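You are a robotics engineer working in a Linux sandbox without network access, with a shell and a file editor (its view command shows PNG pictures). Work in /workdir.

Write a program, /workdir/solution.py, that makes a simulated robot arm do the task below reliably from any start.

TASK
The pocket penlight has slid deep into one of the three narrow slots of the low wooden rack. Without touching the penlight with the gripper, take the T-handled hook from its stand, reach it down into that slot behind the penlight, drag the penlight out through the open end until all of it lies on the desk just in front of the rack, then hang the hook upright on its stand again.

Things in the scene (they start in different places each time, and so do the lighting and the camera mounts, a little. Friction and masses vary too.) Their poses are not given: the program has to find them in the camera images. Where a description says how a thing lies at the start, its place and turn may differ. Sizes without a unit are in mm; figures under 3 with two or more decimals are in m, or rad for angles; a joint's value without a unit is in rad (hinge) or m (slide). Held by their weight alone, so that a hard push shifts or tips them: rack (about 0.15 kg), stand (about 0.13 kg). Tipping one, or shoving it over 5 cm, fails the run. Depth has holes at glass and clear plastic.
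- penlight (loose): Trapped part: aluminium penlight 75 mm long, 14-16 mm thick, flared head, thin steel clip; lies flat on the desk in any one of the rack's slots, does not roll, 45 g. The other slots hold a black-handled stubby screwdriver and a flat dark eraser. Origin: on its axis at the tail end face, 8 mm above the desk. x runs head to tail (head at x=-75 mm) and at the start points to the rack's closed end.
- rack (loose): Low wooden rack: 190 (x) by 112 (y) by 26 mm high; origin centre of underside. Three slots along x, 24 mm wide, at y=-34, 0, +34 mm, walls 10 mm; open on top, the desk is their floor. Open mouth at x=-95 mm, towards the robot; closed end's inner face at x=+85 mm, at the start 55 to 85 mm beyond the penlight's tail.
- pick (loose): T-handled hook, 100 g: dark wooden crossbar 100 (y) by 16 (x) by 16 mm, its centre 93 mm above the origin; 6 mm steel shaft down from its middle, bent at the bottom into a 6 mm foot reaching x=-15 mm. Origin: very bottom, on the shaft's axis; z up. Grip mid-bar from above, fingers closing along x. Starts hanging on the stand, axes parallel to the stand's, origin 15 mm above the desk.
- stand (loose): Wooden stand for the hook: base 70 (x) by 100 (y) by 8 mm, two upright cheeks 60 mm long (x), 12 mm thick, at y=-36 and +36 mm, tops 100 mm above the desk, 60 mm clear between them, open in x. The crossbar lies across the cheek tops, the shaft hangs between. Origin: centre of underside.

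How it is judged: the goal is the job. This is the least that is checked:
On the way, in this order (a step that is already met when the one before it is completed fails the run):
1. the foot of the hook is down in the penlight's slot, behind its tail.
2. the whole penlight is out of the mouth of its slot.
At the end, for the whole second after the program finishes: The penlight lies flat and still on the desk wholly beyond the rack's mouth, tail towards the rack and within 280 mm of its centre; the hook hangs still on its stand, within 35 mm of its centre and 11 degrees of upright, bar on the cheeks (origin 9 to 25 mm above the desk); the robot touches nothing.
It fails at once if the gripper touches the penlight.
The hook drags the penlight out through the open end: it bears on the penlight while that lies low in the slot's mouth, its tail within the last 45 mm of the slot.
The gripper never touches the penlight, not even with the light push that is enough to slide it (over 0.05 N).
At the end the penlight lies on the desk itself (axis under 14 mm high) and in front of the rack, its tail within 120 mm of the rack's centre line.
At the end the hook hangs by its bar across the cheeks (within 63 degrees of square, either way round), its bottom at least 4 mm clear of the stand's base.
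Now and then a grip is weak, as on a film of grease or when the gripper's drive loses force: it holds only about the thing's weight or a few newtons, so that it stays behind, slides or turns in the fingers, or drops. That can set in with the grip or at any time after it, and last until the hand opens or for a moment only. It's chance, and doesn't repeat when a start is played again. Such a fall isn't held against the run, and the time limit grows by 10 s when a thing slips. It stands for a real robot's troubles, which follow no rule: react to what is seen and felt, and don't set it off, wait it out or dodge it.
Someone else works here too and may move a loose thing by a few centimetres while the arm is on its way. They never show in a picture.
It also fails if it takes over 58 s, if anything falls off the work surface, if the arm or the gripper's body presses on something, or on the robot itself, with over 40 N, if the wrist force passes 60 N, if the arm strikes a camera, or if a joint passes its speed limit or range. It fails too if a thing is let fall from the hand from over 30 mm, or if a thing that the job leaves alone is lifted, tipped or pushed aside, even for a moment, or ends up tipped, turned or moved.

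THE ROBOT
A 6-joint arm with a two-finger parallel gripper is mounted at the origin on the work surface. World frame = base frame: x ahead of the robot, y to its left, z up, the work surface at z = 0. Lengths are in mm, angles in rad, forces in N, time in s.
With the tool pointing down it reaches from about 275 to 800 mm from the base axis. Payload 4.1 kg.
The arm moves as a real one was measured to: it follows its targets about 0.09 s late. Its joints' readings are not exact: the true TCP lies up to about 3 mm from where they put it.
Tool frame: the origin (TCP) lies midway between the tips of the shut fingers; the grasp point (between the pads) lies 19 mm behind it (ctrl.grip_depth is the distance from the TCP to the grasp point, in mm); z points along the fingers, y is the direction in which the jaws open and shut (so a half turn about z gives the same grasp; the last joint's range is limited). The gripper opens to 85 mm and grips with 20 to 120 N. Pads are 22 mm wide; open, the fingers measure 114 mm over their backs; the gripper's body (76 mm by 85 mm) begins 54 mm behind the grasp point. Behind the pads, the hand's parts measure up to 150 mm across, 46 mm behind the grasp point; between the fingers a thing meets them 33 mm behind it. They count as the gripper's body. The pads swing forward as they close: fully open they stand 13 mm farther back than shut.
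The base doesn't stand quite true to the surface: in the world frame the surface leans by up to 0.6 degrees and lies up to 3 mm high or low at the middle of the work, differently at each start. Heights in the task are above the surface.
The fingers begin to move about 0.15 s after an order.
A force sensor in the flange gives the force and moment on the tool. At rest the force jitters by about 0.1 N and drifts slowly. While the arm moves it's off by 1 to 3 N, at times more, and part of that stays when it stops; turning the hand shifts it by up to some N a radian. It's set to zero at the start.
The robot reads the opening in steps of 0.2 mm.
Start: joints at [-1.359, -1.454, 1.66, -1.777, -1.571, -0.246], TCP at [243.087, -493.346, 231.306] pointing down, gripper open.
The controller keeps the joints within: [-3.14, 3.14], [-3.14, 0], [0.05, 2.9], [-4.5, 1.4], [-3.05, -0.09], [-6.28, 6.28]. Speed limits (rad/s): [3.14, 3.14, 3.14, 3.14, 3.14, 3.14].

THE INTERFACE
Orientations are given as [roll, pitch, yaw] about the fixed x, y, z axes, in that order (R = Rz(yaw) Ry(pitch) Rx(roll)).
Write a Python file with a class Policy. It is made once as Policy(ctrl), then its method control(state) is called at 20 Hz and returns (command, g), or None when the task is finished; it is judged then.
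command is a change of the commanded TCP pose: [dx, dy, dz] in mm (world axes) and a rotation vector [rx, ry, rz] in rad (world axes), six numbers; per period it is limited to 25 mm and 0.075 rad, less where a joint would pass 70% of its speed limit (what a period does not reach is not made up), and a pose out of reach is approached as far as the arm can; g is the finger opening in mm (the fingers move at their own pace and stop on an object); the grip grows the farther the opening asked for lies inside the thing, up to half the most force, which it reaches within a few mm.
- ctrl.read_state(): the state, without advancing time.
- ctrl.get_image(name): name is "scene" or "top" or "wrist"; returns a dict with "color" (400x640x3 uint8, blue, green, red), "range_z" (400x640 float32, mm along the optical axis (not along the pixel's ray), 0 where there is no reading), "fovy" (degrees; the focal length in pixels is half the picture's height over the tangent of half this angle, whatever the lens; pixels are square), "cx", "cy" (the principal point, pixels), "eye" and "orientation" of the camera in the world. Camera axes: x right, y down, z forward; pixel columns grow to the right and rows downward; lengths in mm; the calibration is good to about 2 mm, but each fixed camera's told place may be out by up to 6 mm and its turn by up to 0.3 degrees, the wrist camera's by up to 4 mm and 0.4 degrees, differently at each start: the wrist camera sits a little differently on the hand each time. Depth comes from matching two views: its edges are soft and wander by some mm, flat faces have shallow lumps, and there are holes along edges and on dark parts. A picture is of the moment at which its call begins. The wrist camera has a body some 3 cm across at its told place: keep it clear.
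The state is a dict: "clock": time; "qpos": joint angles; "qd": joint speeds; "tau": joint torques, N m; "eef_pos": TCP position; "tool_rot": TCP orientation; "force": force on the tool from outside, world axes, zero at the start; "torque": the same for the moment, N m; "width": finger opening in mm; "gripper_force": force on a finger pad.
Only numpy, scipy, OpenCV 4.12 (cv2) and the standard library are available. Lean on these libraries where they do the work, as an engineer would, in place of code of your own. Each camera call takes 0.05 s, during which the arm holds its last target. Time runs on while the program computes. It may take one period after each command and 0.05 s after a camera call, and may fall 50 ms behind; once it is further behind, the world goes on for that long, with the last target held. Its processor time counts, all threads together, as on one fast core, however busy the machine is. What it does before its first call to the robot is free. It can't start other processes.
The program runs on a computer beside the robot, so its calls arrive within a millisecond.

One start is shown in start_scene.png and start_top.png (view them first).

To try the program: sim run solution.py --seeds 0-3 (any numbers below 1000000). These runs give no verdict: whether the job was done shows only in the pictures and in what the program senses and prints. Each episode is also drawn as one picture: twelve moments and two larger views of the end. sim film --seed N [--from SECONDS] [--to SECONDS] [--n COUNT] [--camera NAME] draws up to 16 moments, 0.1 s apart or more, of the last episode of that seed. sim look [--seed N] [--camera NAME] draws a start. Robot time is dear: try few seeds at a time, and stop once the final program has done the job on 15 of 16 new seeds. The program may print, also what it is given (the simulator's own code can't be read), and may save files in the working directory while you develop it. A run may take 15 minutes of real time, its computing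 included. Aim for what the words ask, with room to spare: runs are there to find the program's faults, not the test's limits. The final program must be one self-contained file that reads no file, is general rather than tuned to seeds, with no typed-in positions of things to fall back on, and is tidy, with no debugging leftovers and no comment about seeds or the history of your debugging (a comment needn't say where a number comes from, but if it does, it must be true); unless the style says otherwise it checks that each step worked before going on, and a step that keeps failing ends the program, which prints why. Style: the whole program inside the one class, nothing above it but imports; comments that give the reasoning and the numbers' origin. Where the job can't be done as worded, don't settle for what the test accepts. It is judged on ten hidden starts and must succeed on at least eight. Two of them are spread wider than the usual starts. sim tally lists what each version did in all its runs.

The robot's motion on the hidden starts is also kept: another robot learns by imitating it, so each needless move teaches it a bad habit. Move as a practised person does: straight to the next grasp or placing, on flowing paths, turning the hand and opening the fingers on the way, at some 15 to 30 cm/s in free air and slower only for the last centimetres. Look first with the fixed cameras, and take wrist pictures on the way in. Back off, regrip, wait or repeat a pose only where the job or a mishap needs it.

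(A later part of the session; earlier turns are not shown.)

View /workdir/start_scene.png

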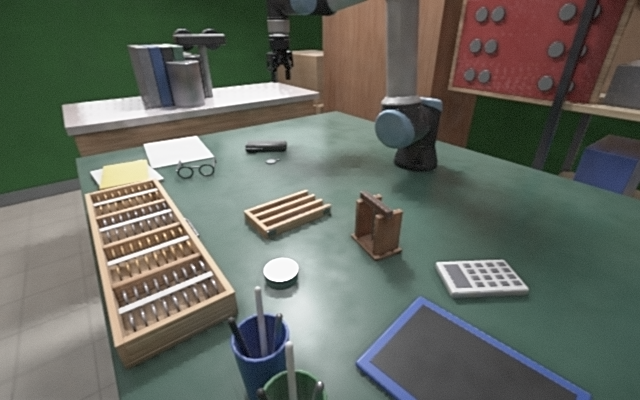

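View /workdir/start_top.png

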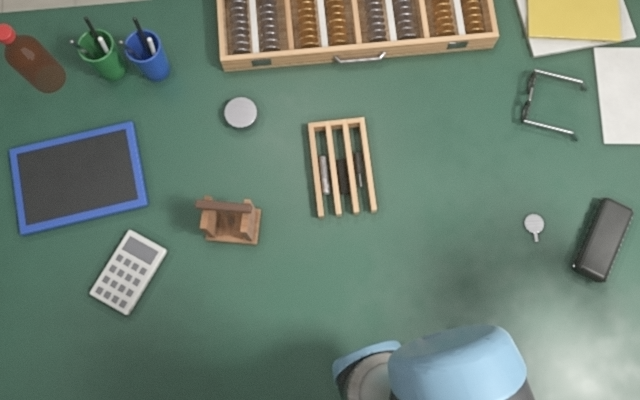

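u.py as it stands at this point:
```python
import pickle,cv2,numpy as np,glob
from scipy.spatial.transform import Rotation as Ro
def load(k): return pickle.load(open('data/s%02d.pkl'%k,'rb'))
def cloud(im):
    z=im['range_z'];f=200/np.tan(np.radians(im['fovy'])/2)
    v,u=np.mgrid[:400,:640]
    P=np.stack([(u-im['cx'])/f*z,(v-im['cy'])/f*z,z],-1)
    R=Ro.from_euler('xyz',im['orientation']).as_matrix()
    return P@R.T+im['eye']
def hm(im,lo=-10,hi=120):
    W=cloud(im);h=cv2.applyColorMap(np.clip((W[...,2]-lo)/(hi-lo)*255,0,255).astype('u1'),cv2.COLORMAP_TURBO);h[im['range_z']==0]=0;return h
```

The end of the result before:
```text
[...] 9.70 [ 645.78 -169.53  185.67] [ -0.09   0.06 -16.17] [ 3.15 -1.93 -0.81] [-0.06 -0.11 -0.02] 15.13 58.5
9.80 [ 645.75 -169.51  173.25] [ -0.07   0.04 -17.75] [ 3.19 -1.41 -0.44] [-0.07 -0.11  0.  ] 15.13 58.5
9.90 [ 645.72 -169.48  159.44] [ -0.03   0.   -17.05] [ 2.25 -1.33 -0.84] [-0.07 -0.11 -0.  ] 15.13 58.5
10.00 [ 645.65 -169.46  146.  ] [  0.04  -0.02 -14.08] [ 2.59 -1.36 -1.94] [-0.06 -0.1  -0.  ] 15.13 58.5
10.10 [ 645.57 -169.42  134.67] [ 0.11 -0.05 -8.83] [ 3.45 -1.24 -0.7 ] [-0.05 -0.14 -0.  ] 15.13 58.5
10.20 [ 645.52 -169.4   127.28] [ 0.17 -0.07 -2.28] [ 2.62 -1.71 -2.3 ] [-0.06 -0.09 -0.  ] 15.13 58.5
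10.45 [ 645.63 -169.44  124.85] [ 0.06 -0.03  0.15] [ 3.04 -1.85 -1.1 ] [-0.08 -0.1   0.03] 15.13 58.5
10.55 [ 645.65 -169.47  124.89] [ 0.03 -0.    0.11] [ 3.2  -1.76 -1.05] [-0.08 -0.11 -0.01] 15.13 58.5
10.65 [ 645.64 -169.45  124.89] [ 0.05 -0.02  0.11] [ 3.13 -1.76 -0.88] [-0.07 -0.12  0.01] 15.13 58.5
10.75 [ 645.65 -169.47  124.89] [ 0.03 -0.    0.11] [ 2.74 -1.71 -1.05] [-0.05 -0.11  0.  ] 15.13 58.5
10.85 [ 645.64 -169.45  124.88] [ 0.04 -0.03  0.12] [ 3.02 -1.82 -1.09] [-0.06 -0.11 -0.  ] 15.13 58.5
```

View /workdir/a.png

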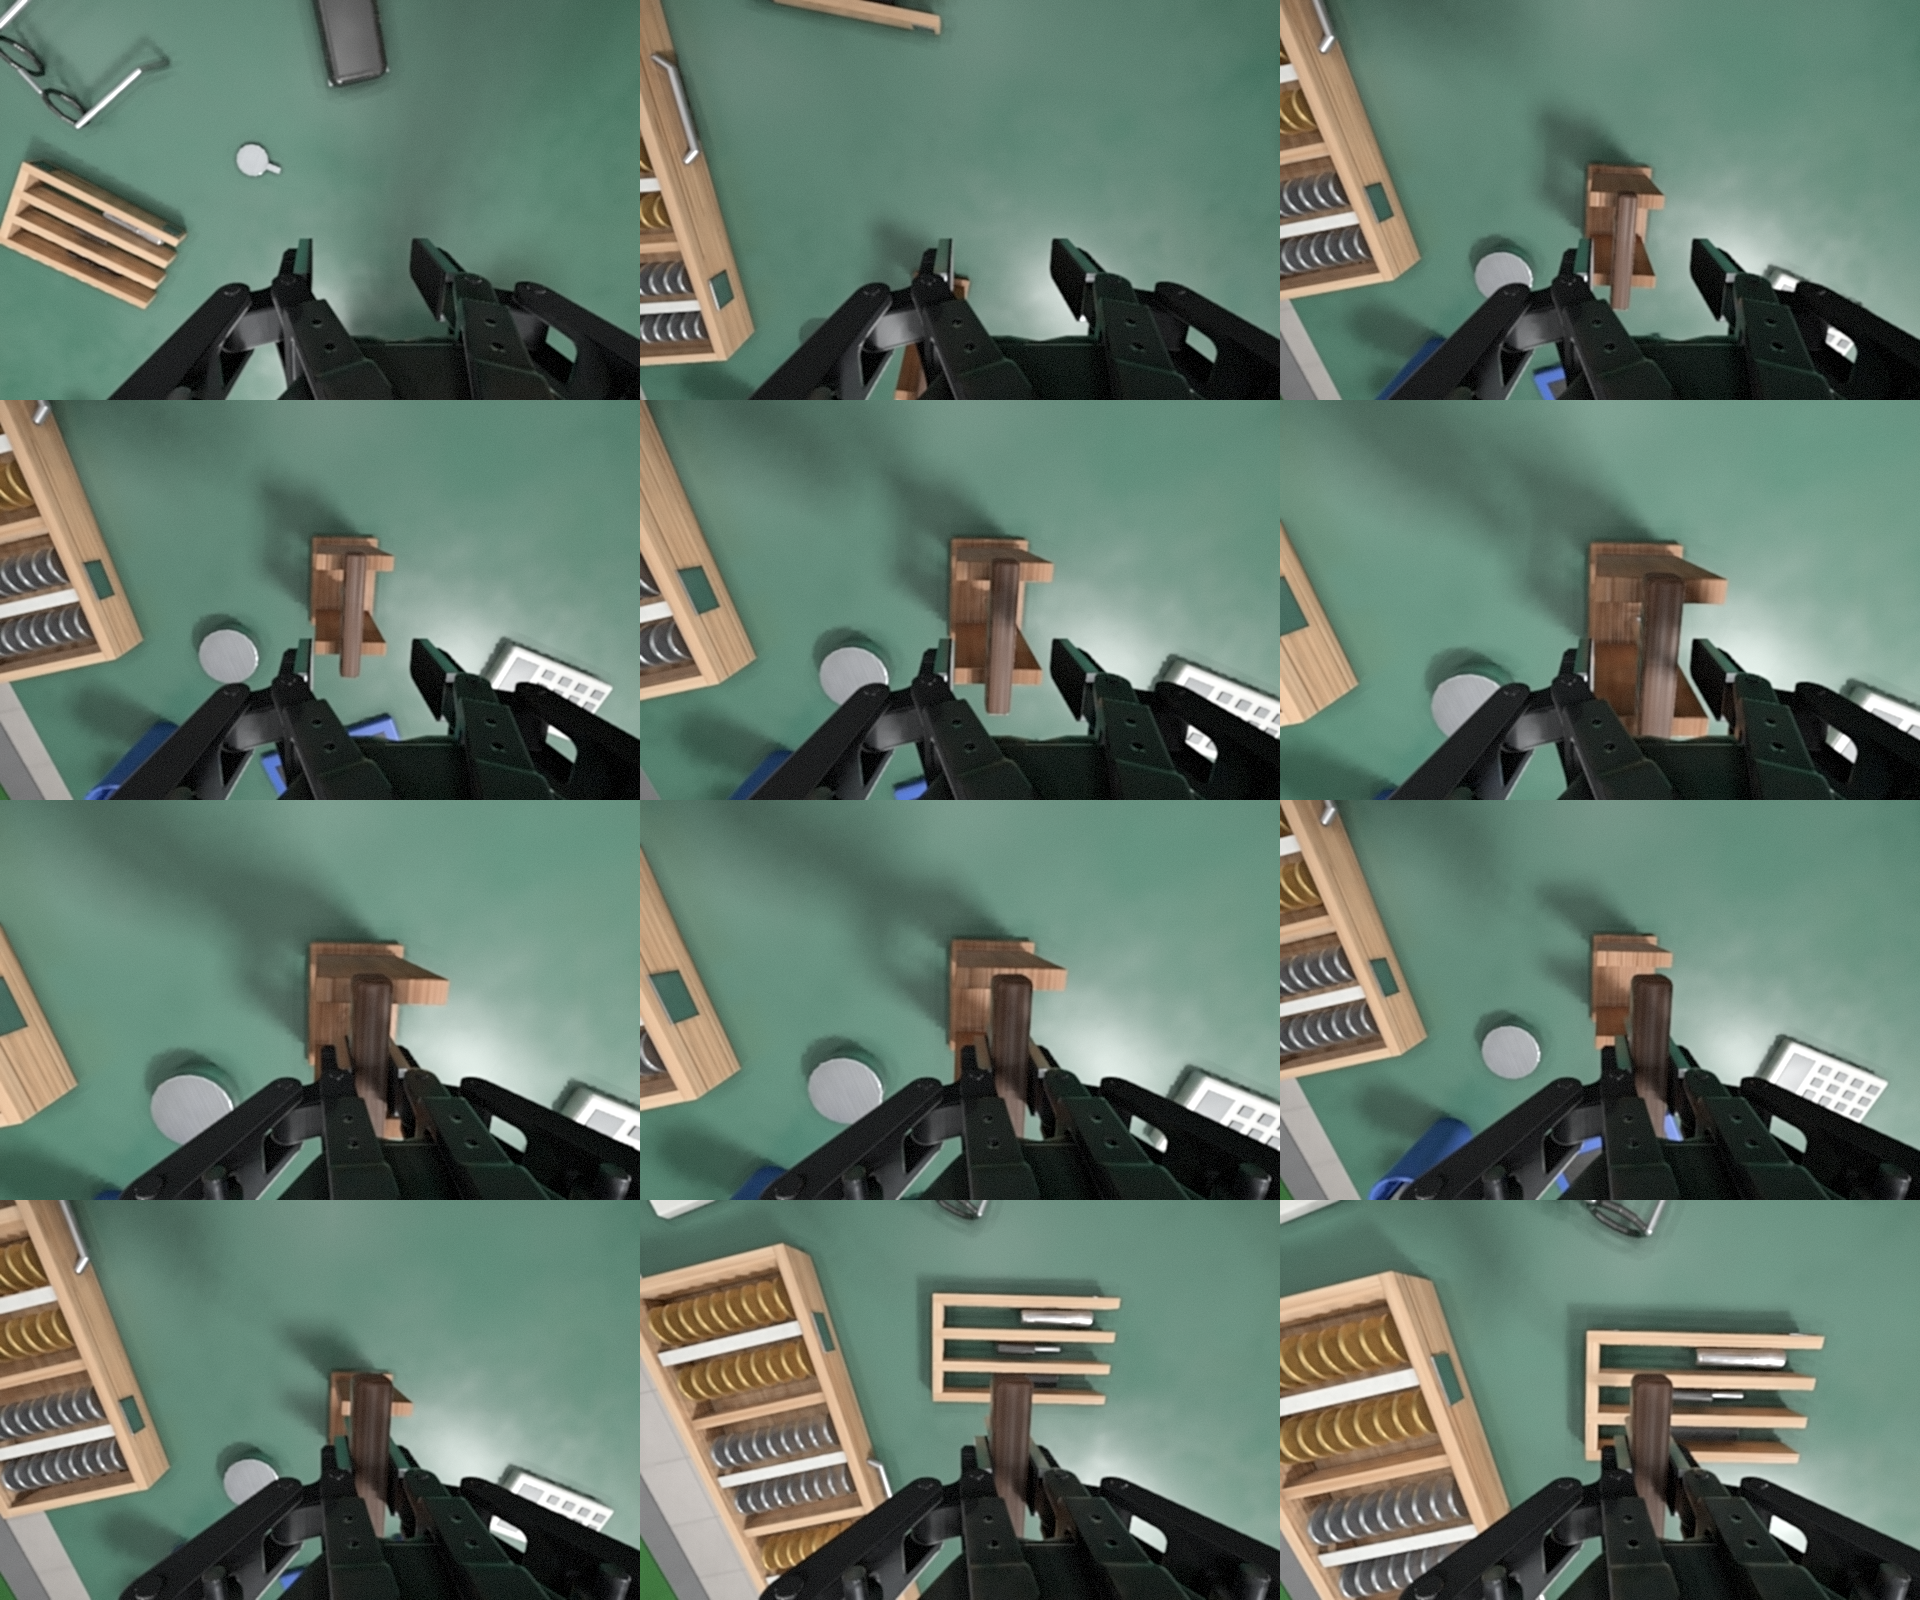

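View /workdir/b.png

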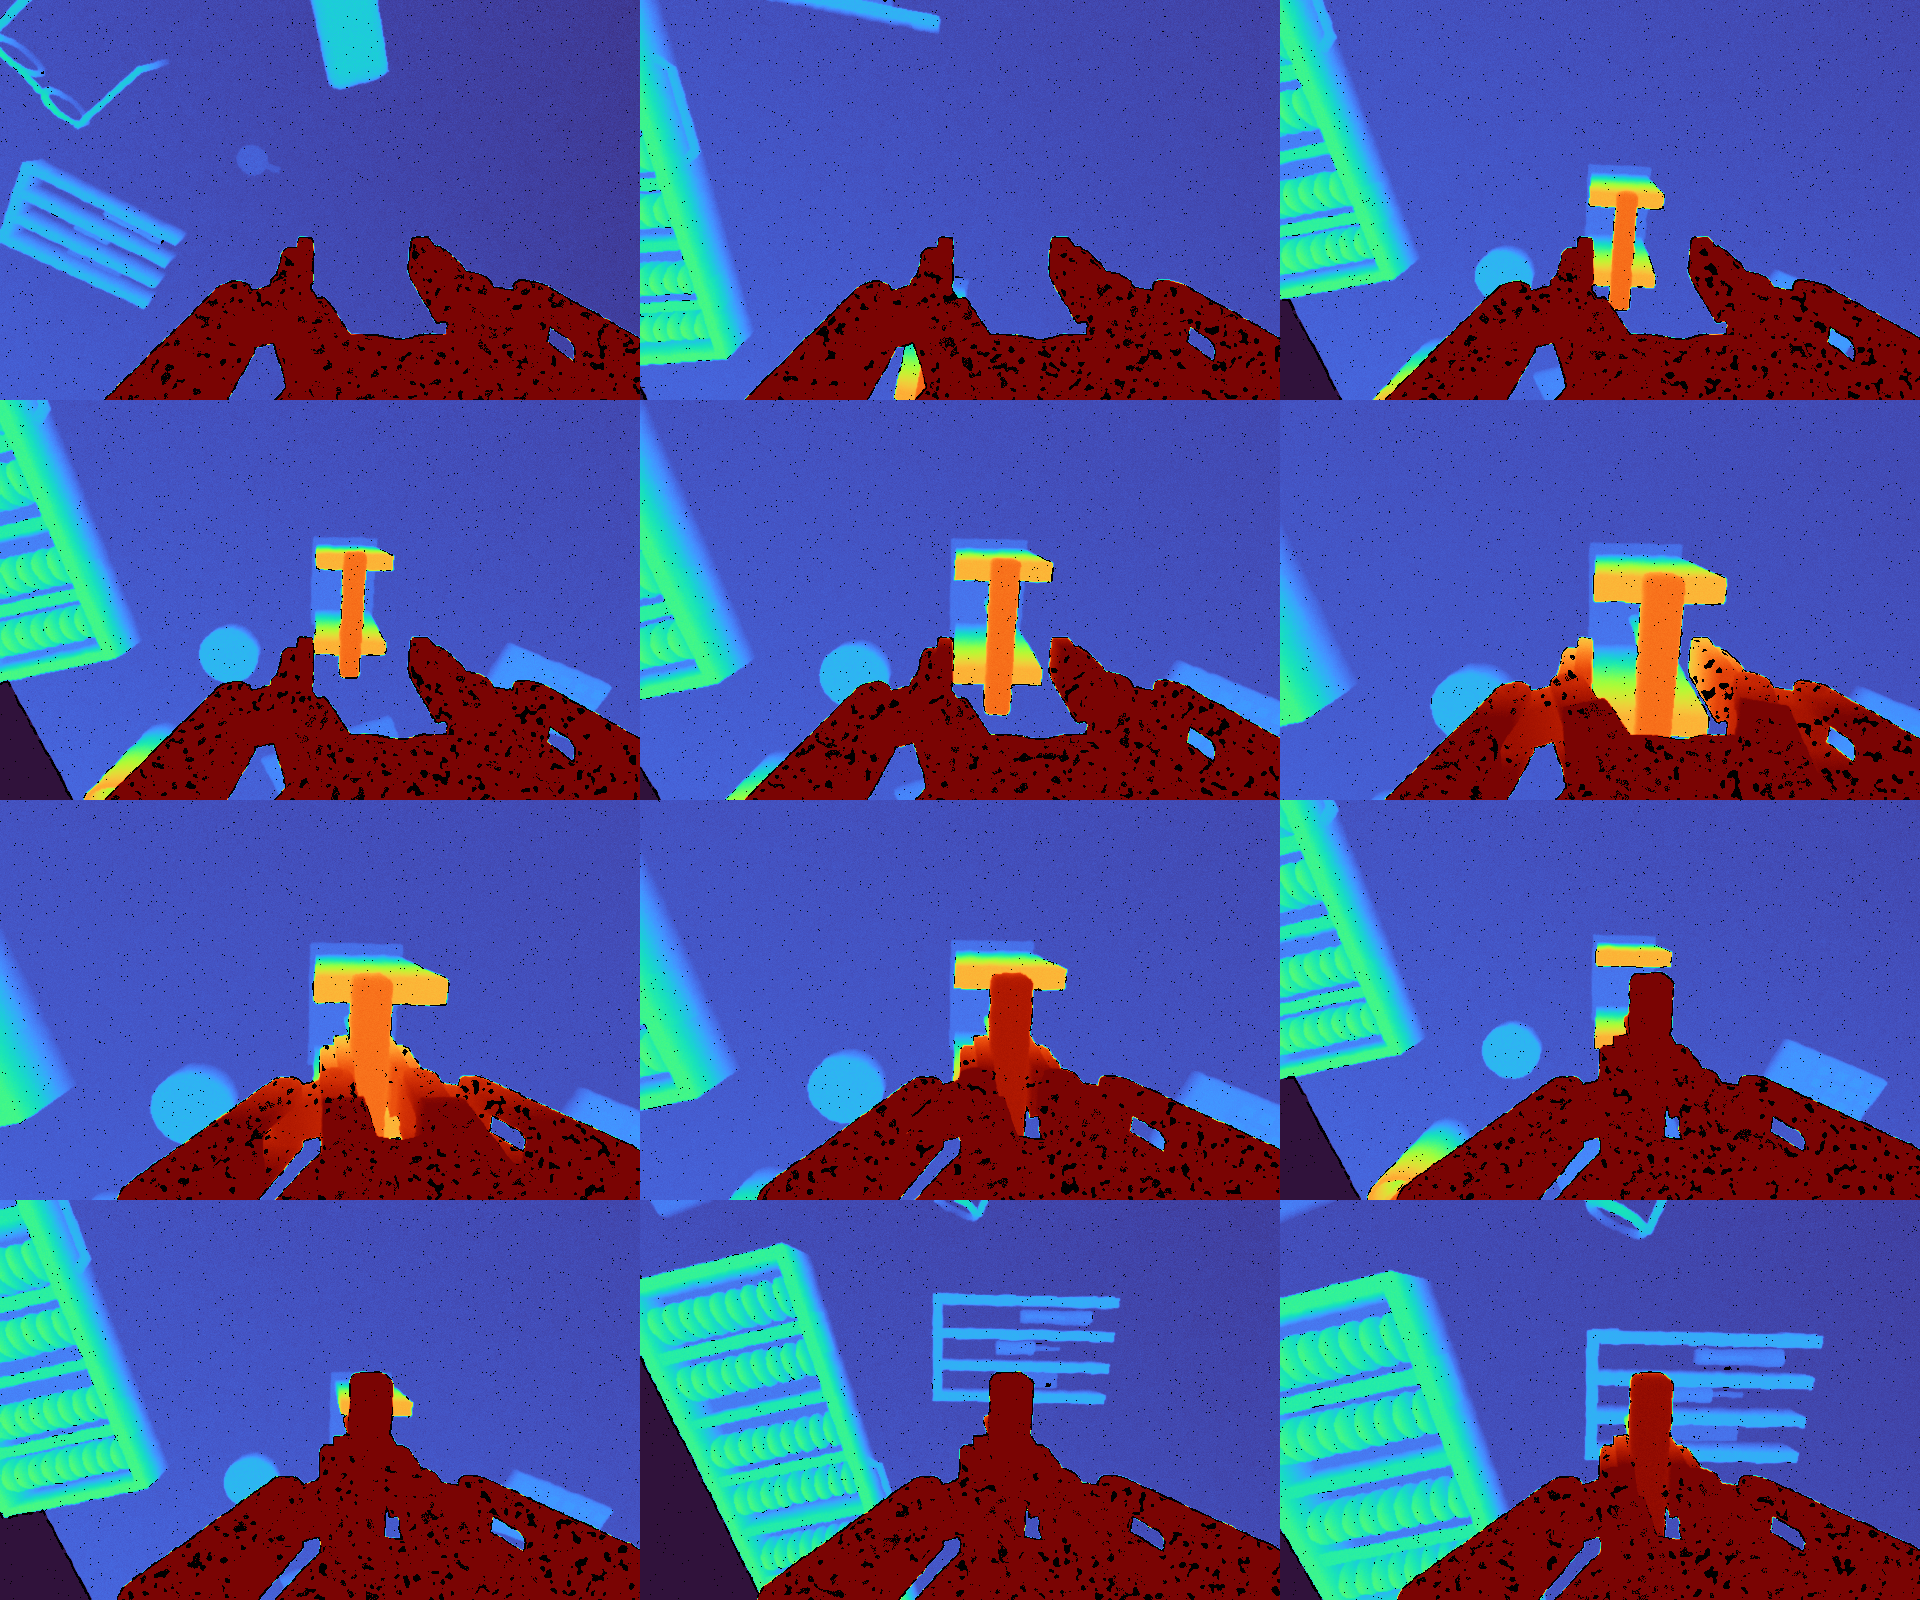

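```bash
cd /workdir; cat > solution.py <<'E'
from types import SimpleNamespace

import cv2
import numpy as np
from scipy.spatial.transform import Rotation


class Policy:
    """Fetch the hook, drag the penlight out of its slot, hang the hook up again.

    The job is a generator that yields once per control period. It lays down overlapping
    strokes, whose sum is the commanded pose, so corners are rounded and a correction from a
    picture blends into the move under way. A hand pose is [x, y, z, yaw, pitch, roll], with
    pitch = roll = 0 for a hand pointing down; a thing's place on the desk is [x, y, yaw].
    Lengths are in mm, and a "level" is a height above the desk.
    """

    class Failed(Exception):
        """A step keeps failing: the program ends."""

    class Slipped(Exception):
        """The hook has left the fingers, or is leaving them."""

    PERIOD = 0.05
    LAG = 0.1                 # the arm follows about 0.09 s late

    # Sizes from the task. A shape is a flat top face: its level and its boxes (x, y, half x, half y).
    RACK = (26, ((0, -51, 95, 5), (0, -17, 95, 5), (0, 17, 95, 5), (0, 51, 95, 5), (90, 0, 5, 56)))
    CHEEKS = (100, ((0, -36, 30, 6), (0, 36, 30, 6)))
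    BAR = (116, ((0, 0, 8, 50),))
    SLOTS, MOUTH, SLOT_END = (-34, 0, 34), -95, 85
    PEN_LENGTH = 75
    SHAFT, FOOT = 93, 15      # bar centre above the hook's bottom; reach of the foot
    HANGING = 15              # level of the hook's bottom on the stand

    # Choices.
    SPEED = 270               # mm/s in free air
    OPEN = 50                 # 17 mm to spare on each side of the bar
    DRAG_LEVEL = 4            # the 6 mm foot then spans 4-10 mm, about the penlight's axis at 8
    PULL_OUT = 25             # how far beyond the mouth the tail is left
    BUMP = 10                 # N: well above the sensor's error in motion, well below the limits

    def __init__(self, ctrl):
        cv2.setNumThreads(1)
        self.ctrl = ctrl
        self.rays = {}
        self.strokes = []
        self.start = self.goal = self.sent = None
        self.picture_due = False
        self.fingers = 85.0
        self.desk = np.zeros(3)      # the desk is z = desk . (x, y, 1)
        self.held = None             # the hook in the hand, while it is held
        self.script = self.job()

    # ------------------------------------------------------------------ motion

    def control(self, state):
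        self.state = state
        if self.sent is None:
            self.start = np.r_[state["eef_pos"], state["tool_rot"][2], 0.0, 0.0]
            self.goal, self.sent = self.start.copy(), self.start.copy()
        try:
            next(self.script)
        except StopIteration:
            return None
        except self.Failed as why:
            print("Stopped:", why)
            return None
        # A picture holds the target for a period. Leading by half a period before it shares
        # the gap between two steps, which keeps the motion even.
        target = self.planned(self.now() + self.PERIOD * (1.5 if self.picture_due else 1.0))
        step = target - self.sent
        # Stay inside the limits per period (25 mm, 0.075 rad): what is cut off is not made up.
        step /= max(1.0, np.linalg.norm(step[:3]) / 24.0, np.abs(step[3:]).sum() / 0.07)
        turn = self.attitude(self.sent + step) * self.attitude(self.sent).inv()
        self.sent = self.sent + step
        return np.r_[step[:3], turn.as_rotvec()], self.fingers

    def now(self):
        return self.ctrl.read_state()["clock"]

    @staticmethod
    def attitude(pose):
        return Rotation.from_euler("xyz", [np.pi + pose[5], pose[4], pose[3]])

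    @staticmethod
    def wrap(angle, period=2 * np.pi):
        return (angle + period / 2) % period - period / 2

    @staticmethod
    def to_world(place, x, y):
        c, s = np.cos(place[2]), np.sin(place[2])
        return np.array([place[0] + c * x - s * y, place[1] + s * x + c * y])

    @staticmethod
    def to_local(place, point):
        c, s = np.cos(place[2]), np.sin(place[2])
        dx, dy = point[0] - place[0], point[1] - place[1]
        return np.array([c * dx + s * dy, c * dy - s * dx])

    def at_level(self, xy, level):
        return np.r_[xy[:2], self.desk @ [xy[0], xy[1], 1.0] + level]

    def planned(self, time):
        """Sum of the strokes; each has a half-cosine speed ramp at both ends and cruises between."""
        pose = self.start.copy()
        for begin, span, change in self.strokes:
            ramp = min(0.6, span / 2)
            t = np.clip(time - begin, 0.0, span)
            near = min(t, span - t)
            run = near - ramp / 2 if near > ramp else (near - ramp / np.pi * np.sin(np.pi * near / ramp)) / 2
            share = run / (span - ramp)
            pose += change * (share if t <= span / 2 else 1 - share)
        return pose

    def duration(self, change, speed):
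        """Time for a stroke at this peak speed and 1 rad/s; short ones accelerate at about 0.1 g."""
        length = np.linalg.norm(change[:3])
        cruise = max(length / speed, np.abs(change[3:]).sum() / 1.0)
        return max(cruise + min(cruise, 0.6), np.sqrt(length / 160), 0.25)

    def move(self, goal, speed=SPEED, begin=None, end=None):
        """Add the stroke from the present goal to a new one; returns the time at which it ends."""
        begin = self.now() if begin is None else begin
        change = np.asarray(goal, float) - self.goal
        span = max(self.duration(change, speed), 0.0 if end is None else end - begin)
        self.strokes.append((begin, span, change))
        self.goal = self.goal + change
        return begin + span

    def rise(self, height, **options):
        return self.move(self.goal + [0, 0, height, 0, 0, 0], **options)

    def halt(self):
        """Drop all strokes and run out over a short braking distance."""
        now = self.now()
        velocity = (self.planned(now) - self.planned(now - 0.02)) / 0.02
        self.start, self.goal = self.sent.copy(), self.sent.copy()
        self.strokes = []
        if np.linalg.norm(velocity[:2]) > 100:
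            # The second half of a 0.4 s stroke, entered at its peak speed.
            change = velocity * 0.2
            self.start -= change / 2
            self.goal += change / 2
            self.strokes = [(now - 0.2, 0.4, change)]

    def distance_to_go(self):
        return np.linalg.norm(self.goal[:2] - self.state["eef_pos"][:2])

    def wait(self, until, guard=None):
        """Let the strokes run. With a guard force as the zero, stop at a bump and return False."""
        while self.now() < until - 1e-6:
            yield from self.tick()
            if guard is not None and np.linalg.norm(self.state["force"] - guard) > self.BUMP:
                self.halt()
                self.move(np.r_[self.state["eef_pos"], self.goal[3:]])
                return False
        return True

    def tick(self):
        yield
        if self.held is not None and self.state["width"] < 11:
            raise self.Slipped("the fingers have shut on nothing")

    # ------------------------------------------------------------------ seeing

    def look(self, camera="wrist"):
        self.picture_due = True
        try:
            yield from self.tick()
        finally:
            self.picture_due = False
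        return self.view(camera)

    def view(self, camera):
        """Take a picture, fit the desk in it and give each pixel its level."""
        state = self.ctrl.read_state()
        image = self.ctrl.get_image(camera)
        depth = np.where(image["range_z"] > 0, image["range_z"], np.nan).astype(np.float32)
        rows, cols = depth.shape
        focal = rows / 2 / np.tan(np.radians(image["fovy"]) / 2)
        lens = np.array([[focal, 0, image["cx"]], [0, focal, image["cy"]], [0, 0, 1]])
        if camera not in self.rays:
            v, u = np.mgrid[:rows, :cols]
            self.rays[camera] = (np.dstack([u, v, np.ones_like(u)]) @ np.linalg.inv(lens).T).astype(np.float32)
        rays, eye = self.rays[camera], np.asarray(image["eye"], float)
        turn = Rotation.from_euler("xyz", image["orientation"]).as_matrix()

        points = (rays[::8, ::8] * depth[::8, ::8, None]).reshape(-1, 3) @ turn.T + eye
        points = points[(np.abs(points[:, 2]) < 20) & (np.hypot(points[:, 0], points[:, 1]) < 800)]
        basis, desk = np.c_[points[:, :2], np.ones(len(points))], self.desk
        for band in (12, 6, 3, 2):
            flat = np.abs(basis @ desk - points[:, 2]) < band
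            if flat.sum() > 100:
                desk = np.linalg.lstsq(basis[flat], points[flat, 2], rcond=None)[0]
        up = np.array([-desk[0], -desk[1], 1.0])
        level = rays @ (turn.T @ up).astype(np.float32) * depth + np.float32(eye @ up - desk[2])
        return SimpleNamespace(
            colour=image["color"], depth=depth, rays=rays, level=level, desk=desk, eye=eye, turn=turn,
            project=lens @ turn.T, tcp=np.asarray(state["eef_pos"]), time=state["clock"],
            hand=Rotation.from_euler("xyz", state["tool_rot"]).as_matrix(), fixed=camera != "wrist")

    @staticmethod
    def section(view, layer, level, place, half, cell):
        """Resample a picture layer on the plane at this level: columns along the place's x, rows along its y."""
        c, s = np.cos(place[2]), np.sin(place[2])
        nx, ny = int(half[0] / cell), int(half[1] / cell)
        to_desk = np.array([[c, -s, place[0]], [s, c, place[1]], [0, 0, 1]]) @ [
            [cell, 0, -nx * cell], [0, cell, -ny * cell], [0, 0, 1]]
        to_space = np.array([[1, 0, 0], [0, 1, 0], view.desk + [0, 0, level]]) - np.outer(view.eye, [0, 0, 1])
        return cv2.warpPerspective(layer, view.project @ to_space @ to_desk, (2 * nx + 1, 2 * ny + 1),
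                                   flags=cv2.INTER_NEAREST | cv2.WARP_INVERSE_MAP,
                                   borderValue=np.nan if layer.ndim == 2 else 0)

    def evidence(self, view, level, place, half, cell):
        """Cells where a face is seen at this level, and where the camera sees past it. The rest is hidden."""
        band = 8 if view.fixed else 3.5      # depth from over a metre away is much softer
        error = self.section(view, view.level, level, place, half, cell) - level
        return (np.abs(error) <= band).astype(np.float32), (error < -band).astype(np.float32)

    @staticmethod
    def stencil(boxes, half, cell, yaw=0.0):
        """The boxes drawn on a grid, with edges one cell soft."""
        nx, ny = int(half[0] / cell), int(half[1] / cell)
        v, u = (np.mgrid[-ny:ny + 1, -nx:nx + 1] * cell).astype(np.float32)
        c, s = float(np.cos(yaw)), float(np.sin(yaw))
        x, y = c * u + s * v, c * v - s * u
        outside = np.min([np.maximum(np.abs(x - bx) - hx, np.abs(y - by) - hy) for bx, by, hx, hy in boxes], axis=0)
        return np.clip(0.5 - outside / cell, 0, 1).astype(np.float32)

    def locate(self, view, shape, guess, reach=60, swing=0.4, least=0.4):
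        """Place of a shape near a guess, by template search and then ECC alignment; None if not seen."""
        level, boxes = shape
        size = np.max([(abs(x) + hx, abs(y) + hy) for x, y, hx, hy in boxes], axis=0) + 12
        radius, cell = np.hypot(*size), 4.0
        face, past = self.evidence(view, level, guess, (radius + reach,) * 2, cell)
        best, place = -1.0, None
        # Steps of about 8 mm at the shape's rim, which the alignment below pulls in.
        for yaw in np.linspace(-swing, swing, 2 * int(np.ceil(swing * radius / 10)) + 1):
            inside = self.stencil(boxes, (radius, radius), cell, yaw)
            rim = cv2.dilate(inside, np.ones((5, 5))) - inside
            votes = (cv2.matchTemplate(face, inside - 0.5 * rim, cv2.TM_CCORR)
                     - 0.5 * cv2.matchTemplate(past, inside, cv2.TM_CCORR)) / inside.sum()
            _, score, _, peak = cv2.minMaxLoc(votes)
            if score > best:
                offset = (np.array(peak) - (votes.shape[0] - 1) / 2) * cell
                best, place = score, np.r_[self.to_world(guess, *offset), guess[2] + yaw]
        if best < least / 3:
            return None

        cell = 1.0
        face, past = self.evidence(view, level, place, size, cell)
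        model = self.stencil(boxes, size, cell)
        known = cv2.GaussianBlur(face + past, (0, 0), 2)
        seen = cv2.GaussianBlur(face, (0, 0), 2) / np.maximum(known, 1e-3)
        try:
            match, warp = cv2.findTransformECC(
                cv2.GaussianBlur(model, (0, 0), 2), seen, np.eye(2, 3, dtype=np.float32), cv2.MOTION_EUCLIDEAN,
                (cv2.TERM_CRITERIA_COUNT | cv2.TERM_CRITERIA_EPS, 15, 1e-4), (known > 0.6).astype(np.uint8), 1)
        except cv2.error:       # raised when nothing correlates
            return None
        covered = (cv2.warpAffine(model, warp, face.shape[::-1]) * face).sum() / model.sum()
        if match < 0.7 or covered < least:
            return None
        centre = (np.array(face.shape[::-1]) - 1) / 2
        offset = (warp @ np.r_[centre, 1] - centre) * cell
        return np.r_[self.to_world(place, *offset), place[2] + np.arctan2(warp[1, 0], warp[0, 0])]

    def survey(self, view, shape):
        """Search all the desk ahead of the robot, for any turn that leaves the shape's -x side towards it."""
        middle_of_reach = ((275 + 800) / 2, 0.0, 0.0)
        return self.locate(view, shape, middle_of_reach, reach=480, swing=1.3)

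    def find_penlight(self, view, rack):
        """The penlight's tail (x, y) in the rack's frame, in a slot or in front of it; None if not seen."""
        half = (250, 80)
        level = self.section(view, view.level, 13, rack, half, 1.0)
        colour = self.section(view, view.colour, 13, rack, half, 1.0).astype(np.float32)
        x, y = np.arange(-half[0], half[0] + 1), np.arange(-half[1], half[1] + 1)
        in_slot = np.abs(y[:, None] - np.array(self.SLOTS)).min(axis=1) < 10
        room = (in_slot[:, None] & (x < self.SLOT_END - 3)) | (x < self.MOUTH - 3)
        # Aluminium is bright and grey: wood has little blue, the desk little red, the other things are dark.
        low, high = colour.min(axis=2), colour.max(axis=2)
        raised = room & (level > (5 if view.fixed else 9)) & (level < 22)
        silver = np.clip(3 * low - 2 * high, 0, 160) * raised
        votes = cv2.blur(silver, (self.PEN_LENGTH, 11), borderType=cv2.BORDER_CONSTANT)
        _, score, _, (col, row) = cv2.minMaxLoc(votes)
        if score < 30:
            return None
        if view.fixed:
            return np.array([x[col] + self.PEN_LENGTH / 2, y[row]])

        body = cv2.morphologyEx((raised & (low > 0.7 * high)).astype(np.uint8), cv2.MORPH_CLOSE, np.ones((3, 7)))
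        body = cv2.morphologyEx(body, cv2.MORPH_OPEN, np.ones((4, 4)))
        _, labels = cv2.connectedComponents(body)
        under = labels[max(row - 4, 0):row + 5, max(col - 25, 0):col + 26]
        if not under.any():
            return None
        rows, cols = np.nonzero(labels == np.bincount(under[under > 0]).argmax())
        head, tail = x[cols.min()], x[cols.max()]
        if not 35 < tail - head < self.PEN_LENGTH + 12:
            return None
        # The bar in the hand may hide the tail, but never the head.
        tail_y = y[rows[cols > cols.max() - 25]].mean()
        return np.array([max(tail, head + self.PEN_LENGTH - 2), tail_y])

    def measure_hold(self, view):
        """The hook in the hand, from the top face and near end of its bar; None if no bar is there."""
        rows, cols = view.depth.shape
        window = np.s_[rows // 5:, cols // 2 - 20:cols // 2 + 130:2]
        points = (view.rays[window] * view.depth[window][..., None]).reshape(-1, 3) @ view.turn.T + view.eye
        x, y, z = ((points - view.tcp) @ view.hand).T
        strip = (np.abs(y) < 4) & (x > -8) & (x < 95) & (z > -42) & (z < 18)
        x, z = x[strip], z[strip]
        top = x < 25
        if top.sum() < 100:
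            return None
        for band in (3.0, 1.5, 1.0):
            slope, offset = np.polyfit(x[top], z[top], 1)
            top = np.abs(z - slope * x - offset) < band
            if top.sum() < 100:
                return None
        tilt = np.arctan(slope)
        along, down = np.array([np.cos(tilt), np.sin(tilt)]), np.array([-np.sin(tilt), np.cos(tilt)])
        bar = np.abs(z - slope * x - offset) < 5
        end = np.percentile(np.c_[x[bar], z[bar] - offset] @ along, 99)
        centre = [0, offset] + (end - 50) * along + 8 * down
        bottom = centre + self.SHAFT * down
        return SimpleNamespace(bottom=np.array([bottom[0], 0, bottom[1]]), tilt=tilt, depth=offset + 8)

    # ------------------------------------------------------------------ the job

    def hand_for(self, xy, level, yaw):
        """Hand pose that holds the hook upright with its bottom at this point."""
        pose = np.array([0, 0, 0, self.hand_yaw(yaw), -self.held.tilt, 0.0])
        pose[:3] = self.at_level(xy, level) - self.attitude(pose).apply(self.held.bottom)
        return pose

    def hand_yaw(self, yaw):
        """The jaws close along the hook's x, with the camera on its -y side, the lesser turn from the start."""
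        return yaw - np.pi / 2

    def check_hold(self, view):
        held = self.measure_hold(view)
        if held is None:
            raise self.Slipped("the bar is not between the fingers")
        self.held = held

    def job(self):
        top = self.view("top")
        self.desk = top.desk
        self.stand = self.survey(top, self.CHEEKS)
        if self.stand is None:
            raise self.Failed("the stand is not to be seen")
        self.rack = self.survey(top, self.RACK)
        if self.rack is None:
            raise self.Failed("the rack is not to be seen")
        self.tail = self.find_penlight(top, self.rack)
        self.top = top
        yield from self.take_hook()
        yield from self.carry_to_slot()
        yield from self.drag()
        yield from self.hang_hook()

    def take_hook(self):
        bar, grip_level = self.stand, self.HANGING + self.SHAFT - self.ctrl.grip_depth
        hover = 60
        self.fingers = self.OPEN

        def above(rise):
            return np.r_[self.at_level(bar, grip_level + rise), self.hand_yaw(bar[2]), 0, 0]

        arrival = self.move(np.r_[above(0)[:2], self.goal[2], above(0)[3:]])
        self.move(above(hover), begin=max(self.now(), arrival - 1.6), end=arrival)
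        yield from self.wait(arrival - 0.5)
        for _ in range(12):
            view = yield from self.look()
            seen = self.locate(view, self.BAR, bar, least=0.7)
            if seen is not None:
                bar, self.desk = seen, view.desk
                arrival = self.move(above(hover), end=arrival)
                if self.distance_to_go() < 15:
                    break
            yield from self.wait(self.now() + 0.1)
        else:
            raise self.Failed("the hook is not to be seen on its stand")
        down = self.move(above(0), speed=150)
        yield from self.wait(self.now() + 0.25)
        view = yield from self.look()
        seen = self.locate(view, self.BAR, bar, least=0.7)
        if seen is not None:
            bar, self.desk = seen, view.desk
            down = self.move(above(0), end=down)
        stand = self.locate(view, self.CHEEKS, bar)
        self.stand = bar if stand is None else stand
        yield from self.wait(down - 0.15)
        self.fingers = 0
        yield from self.wait(self.now() + 0.5)
        self.check_hold((yield from self.look()))
        up = self.rise(30)
        yield from self.wait(up - 0.15)
        self.check_hold((yield from self.look()))

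    def doorway(self, point):
        """Where the shaft passes the stand's open side on the way to or from a point."""
        x, y = self.to_local(self.stand, point)
        # Half a cheek, the shaft or the foot, and 18 mm to spare; more if the way leads back past the cheek.
        out = 30 + 18 + (self.FOOT if x > 0 else 3)
        out += 45 * max(0.0, out - abs(x)) / max(abs(y), 90)
        return self.to_world(self.stand, np.copysign(out, x), 0)

    def entry(self):
        """Where the shaft goes down: the foot 12 mm behind the tail, or amid a gap too short for that."""
        x, y = self.tail
        slot = min(self.SLOTS, key=lambda s: abs(s - y))
        self.lane = slot + np.clip(y - slot, -4, 4)
        return self.to_world(self.rack, min(x + self.FOOT + 12, (x + self.SLOT_END + self.FOOT - 3) / 2), self.lane)

    def see_rack(self, view):
        rack = self.locate(view, self.RACK, self.rack, swing=0.3)
        tail = None if rack is None else self.find_penlight(view, rack)
        if tail is not None:
            self.rack, self.tail, self.desk = rack, tail, view.desk
        return tail is not None

    def carry_to_slot(self):
        out = self.move(self.hand_for(self.doorway(self.entry()), 45, self.stand[2]))
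        arrival = self.move(self.hand_for(self.entry(), 45, self.rack[2]), begin=out - 0.33)
        yield from self.wait(arrival - 0.65)
        for _ in range(12):
            view = yield from self.look()
            self.check_hold(view)
            if self.see_rack(view):
                arrival = self.move(self.hand_for(self.entry(), 45, self.rack[2]), end=arrival)
                if self.distance_to_go() < 12:
                    break
            yield from self.wait(self.now() + 0.15)
        else:
            raise self.Failed("the penlight is not to be seen")
        down = self.move(self.hand_for(self.entry(), self.DRAG_LEVEL, self.rack[2]), speed=110)
        yield from self.wait(down - 0.1, self.state["force"])

    def drag(self):
        end = self.to_world(self.rack, self.MOUTH - self.PULL_OUT + self.FOOT, self.lane)
        done = self.move(self.hand_for(end, self.DRAG_LEVEL, self.rack[2]), speed=130)
        while self.now() < done - 0.5:
            yield from self.wait(self.now() + 0.3)
            view = yield from self.look()
            self.check_hold(view)
        yield from self.wait(done - 0.05)
        view = yield from self.look()
        self.check_hold(view)
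        self.see_rack(view)

    def hang_hook(self):
        back = self.to_world(self.rack, self.MOUTH - self.PULL_OUT + self.FOOT + 3, self.lane)
        up = self.move(self.hand_for(back, 45, self.rack[2]))
        arrival = self.move(self.hand_for(self.doorway(back), 45, self.stand[2]), begin=up - 0.15)
        while self.now() < arrival - 0.6:
            yield from self.wait(min(self.now() + 0.3, arrival - 0.55))
            view = yield from self.look()
            self.check_hold(view)
        inside = self.move(self.hand_for(self.stand, 30, self.stand[2]), begin=arrival - 0.3)
        while self.now() < inside - 0.3:
            yield from self.wait(self.now() + 0.1)
            view = yield from self.look()
            self.check_hold(view)
            self.locate(view, self.CHEEKS, self.stand)
        down = self.move(self.hand_for(self.stand, self.HANGING + 0.7, self.stand[2]), speed=60)
        yield from self.wait(down, self.state["force"])
        self.held = None
        self.fingers = self.OPEN
        yield from self.wait(self.now() + 0.3)
        up = self.rise(60)
        yield from self.wait(up - 0.1)
        view = yield from self.look()
        self.locate(view, self.BAR, self.stand, least=0.7)
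        yield from self.wait(up + self.LAG)
E
cat > wrap.txt <<'E'

import pickle as _pk, time as _tm, os as _os
np.set_printoptions(suppress=True,precision=2,linewidth=200)
_Base=Policy
class _Ctl:
    def __init__(s,c): s.c=c; s.ims=[]; s.grip_depth=c.grip_depth
    def read_state(s): return s.c.read_state()
    def get_image(s,n):
        st=s.c.read_state(); im=s.c.get_image(n); s.ims.append((n,st,im)); return im
class Policy(_Base):
    def __init__(s,c):
        super().__init__(_Ctl(c)); s.log=[]; s.txt=[]
    def say(s,*a): s.txt.append('%.2f '%s.now()+' '.join(map(str,a)))
    def locate(s,v,shape,*a,**k):
        t=_tm.process_time(); r=super().locate(v,shape,*a,**k)
        s.say('locate',shape[0],'top' if v.fixed else '',None if r is None else r*[1,1,57.3],'desk %.1f'%(0 if r is None else v.desk@[r[0],r[1],1]),'%.0fms'%(1e3*(_tm.process_time()-t))); return r
    def find_penlight(s,*a,**k):
        r=super().find_penlight(*a,**k); s.say('pen',r); return r
    def measure_hold(s,v):
        r=super().measure_hold(v); s.say('hold',None if r is None else (r.bottom,'tilt %.1f depth %.1f'%(r.tilt*57.3,r.depth))); return r
    def dump(s):
        _os.makedirs('/workdir/rec',exist_ok=True)
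        k=len(_os.listdir('/workdir/rec'))//2
        open('/workdir/rec/r%03d.txt'%k,'w').write('\n'.join(s.txt)+'\n')
        _pk.dump((s.log,s.ctrl.ims),open('/workdir/rec/r%03d.pkl'%k,'wb'))
        held=[l[0] for l in s.log if l[3]]
        dep=[float(t.split('depth ')[1].split("'")[0]) for t in s.txt if 'depth ' in t]
        print('rec',k,'t=%.1f'%s.now(),'min grip force %.0f'%min([h['gripper_force'] for h in held]+[99]),'depth range',min(dep+[99]),max(dep+[-99]),'| last pen',[t for t in s.txt if ' pen ' in t][-1:])
    def control(s,st):
        try: r=super().control(st)
        except Exception:
            import traceback; traceback.print_exc(); r=None
        s.log.append((st,s.sent.copy(),s.fingers,s.held is not None))
        if r is None: s.dump()
        return r
E
cat > mk.sh <<'E'
cat solution.py wrap.txt $1 > dev.py
E
cat > t1.py <<'E'
from u import *
from solution import Policy
import time
np.set_printoptions(suppress=True,precision=2,linewidth=200)
class C:
    grip_depth=18.7
    def read_state(s):return s.st
    def get_image(s,n):return s.im
c=C()
for k in range(12):
    p=Policy(c);d=load(k);c.st=d['state'];c.im=d['top']
    t=time.process_time();v=p.view('top');t1=time.process_time();s=p.survey(v,p.CHEEKS);t2=time.process_time();r=p.survey(v,p.RACK);t3=time.process_time()
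    print(k,s,r,p.find_penlight(v,r),p.locate(v,p.BAR,s) if s is not None else 0,np.diff([t,t1,t2,t3,time.process_time()]))
log,ims=pickle.load(open('data/p0.pkl','rb'))
for n,c.st,c.im in ims:
    t=time.process_time();v=p.view(n)
    r=p.locate(v,p.RACK,[587,-157,-.2]);t=time.process_time()-t
    print(n,round(v.time,2),p.locate(v,p.BAR,[542,242,-.2],least=.7),p.locate(v,p.CHEEKS,[542,242,-.2]),r,r is not None and p.find_penlight(v,r),p.measure_hold(v),round(t,3))
E
python3 t1.py
```

```text
0 [539.08 240.79  -0.21] [ 585.25 -155.13   -0.24] [  2.5 -34. ] [540.86 245.2   -0.23] [0.03 0.06 0.09 0.01]
1 [525.37 329.25  -0.31] [589.76 -14.33   0.23] [ 5.5 34. ] [532.2  324.    -0.24] [0.01 0.05 0.09 0.01]
2 [460.15 164.5   -0.3 ] [524.39 -12.23   0.04] [13.5  1. ] [466.96 156.55  -0.24] [0.01 0.05 0.09 0.01]
3 [574.31 269.38  -0.1 ] [611.64 -22.74  -0.2 ] [30.5 36. ] [568.42 274.64  -0.09] [0.01 0.05 0.09 0.01]
4 [439.54 257.88  -0.32] [496.8  -15.17  -0.11] [ 17.5 -33. ] [432.38 266.69  -0.35] [0.01 0.05 0.09 0.01]
5 [490.79 300.91  -0.54] [569.14 -79.24  -0.21] [29.5 35. ] [497.98 297.31  -0.51] [0.01 0.05 0.09 0.01]
6 [451.93 316.16  -0.03] [578.76 -22.85  -0.13] [9.5 0. ] [460.8 315.7  -0. ] [0.01 0.05 0.09 0.01]
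7 [533.35 246.25  -0.01] [638.22 -28.68   0.14] [6.5 0. ] [525.5  244.48  -0.01] [0.01 0.05 0.09 0.01]
8 [479.65 222.12   0.48] [549.62 -18.74   0.14] [11.5 35. ] [473.73 215.6    0.45] [0.01 0.05 0.09 0.01]
9 [364.62 313.24   0.79] [533.08   2.92  -0.02] [27.5 34. ] [361.36 307.14   0.78] [0.01 0.05 0.09 0.01]
10 [419.42 156.76   0.46] [ 645.5  -115.84   -0.18] [  7.5 -33. ] [416.71 161.87   0.45] [0.01 0.06 0.1  0.02]
11 [455.75 346.87  -0.6 ] [525.17 -93.56  -0.24] [21.5 34. ] [468.77 342.72  -0.57] [0.01 0.05 0.08 0.01]
top 0.0 [540.92 245.16  -0.23] [539.25 240.76  -0.21] [ 585.24 -155.14   -0.24] [  2.5 -34. ] None 0.023
wrist 0.65 None None [ 581.05 -155.91   -0.23] None None 0.029
wrist 1.3 None None [ 580.63 -154.58   -0.23] [  4.   -31.14] None 0.021
wrist 1.95 None None [ 583.3  -153.     -0.23] [  3.   -33.72] None 0.019
wrist 2.6 None None None False None 0.015
wrist 3.25 [539.39 247.58  -0.23] [537.51 242.83  -0.24] None False None 0.015
wrist 3.6 [539.8  247.77  -0.23] [537.56 243.27  -0.24] None False None 0.015
wrist 4.35 [539.59 247.28  -0.23] [537.67 242.94  -0.24] None False None 0.015
wrist 5.2 None [538.62 242.56  -0.25] None False namespace(bottom=array([-7.98,  0.  , 72.44]), tilt=np.float64(0.015283433115035333), depth=np.float64(-20.45446694883426)) 0.015
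wrist 6.05 None None None False namespace(bottom=array([-7.66,  0.  , 70.7 ]), tilt=np.float64(0.011707731081769585), depth=np.float64(-22.21377675730066)) 0.015
wrist 6.7 None None None False namespace(bottom=array([-7.5 ,  0.  , 70.77]), tilt=np.float64(0.010326689432363607), depth=np.float64(-22.157413393329605)) 0.015
wrist 7.55 None [537.26 243.51  -0.23] None False namespace(bottom=array([-7.8 ,  0.  , 70.69]), tilt=np.float64(0.012500164735012845), depth=np.float64(-22.221676902869206)) 0.015
wrist 8.05 None None None False namespace(bottom=array([-7.95,  0.  , 70.62]), tilt=np.float64(0.01438794811614833), depth=np.float64(-22.272266981037642)) 0.015
wrist 8.6 None None [ 586.37 -152.86   -0.23] [31.   34.21] namespace(bottom=array([-7.44,  0.  , 70.77]), tilt=np.float64(0.008943567299862646), depth=np.float64(-22.165503448112524)) 0.02
wrist 9.15 None None [ 585.41 -155.02   -0.23] [  3.   -34.48] namespace(bottom=array([-7.82,  0.  , 70.66]), tilt=np.float64(0.014547618926857794), depth=np.float64(-22.234093200765866)) 0.021
wrist 10.25 None None [ 585.   -155.84   -0.23] [  3.   -33.98] namespace(bottom=array([-7.88,  0.  , 70.72]), tilt=np.float64(0.01429540514666948), depth=np.float64(-22.17894825874285)) 0.021
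top 10.3 None [539.89 240.83  -0.21] [ 586.27 -154.97   -0.24] [  1.5 -35. ] None 0.021
scene 10.35 None [538.84 244.99  -0.24] None False None 0.027
```

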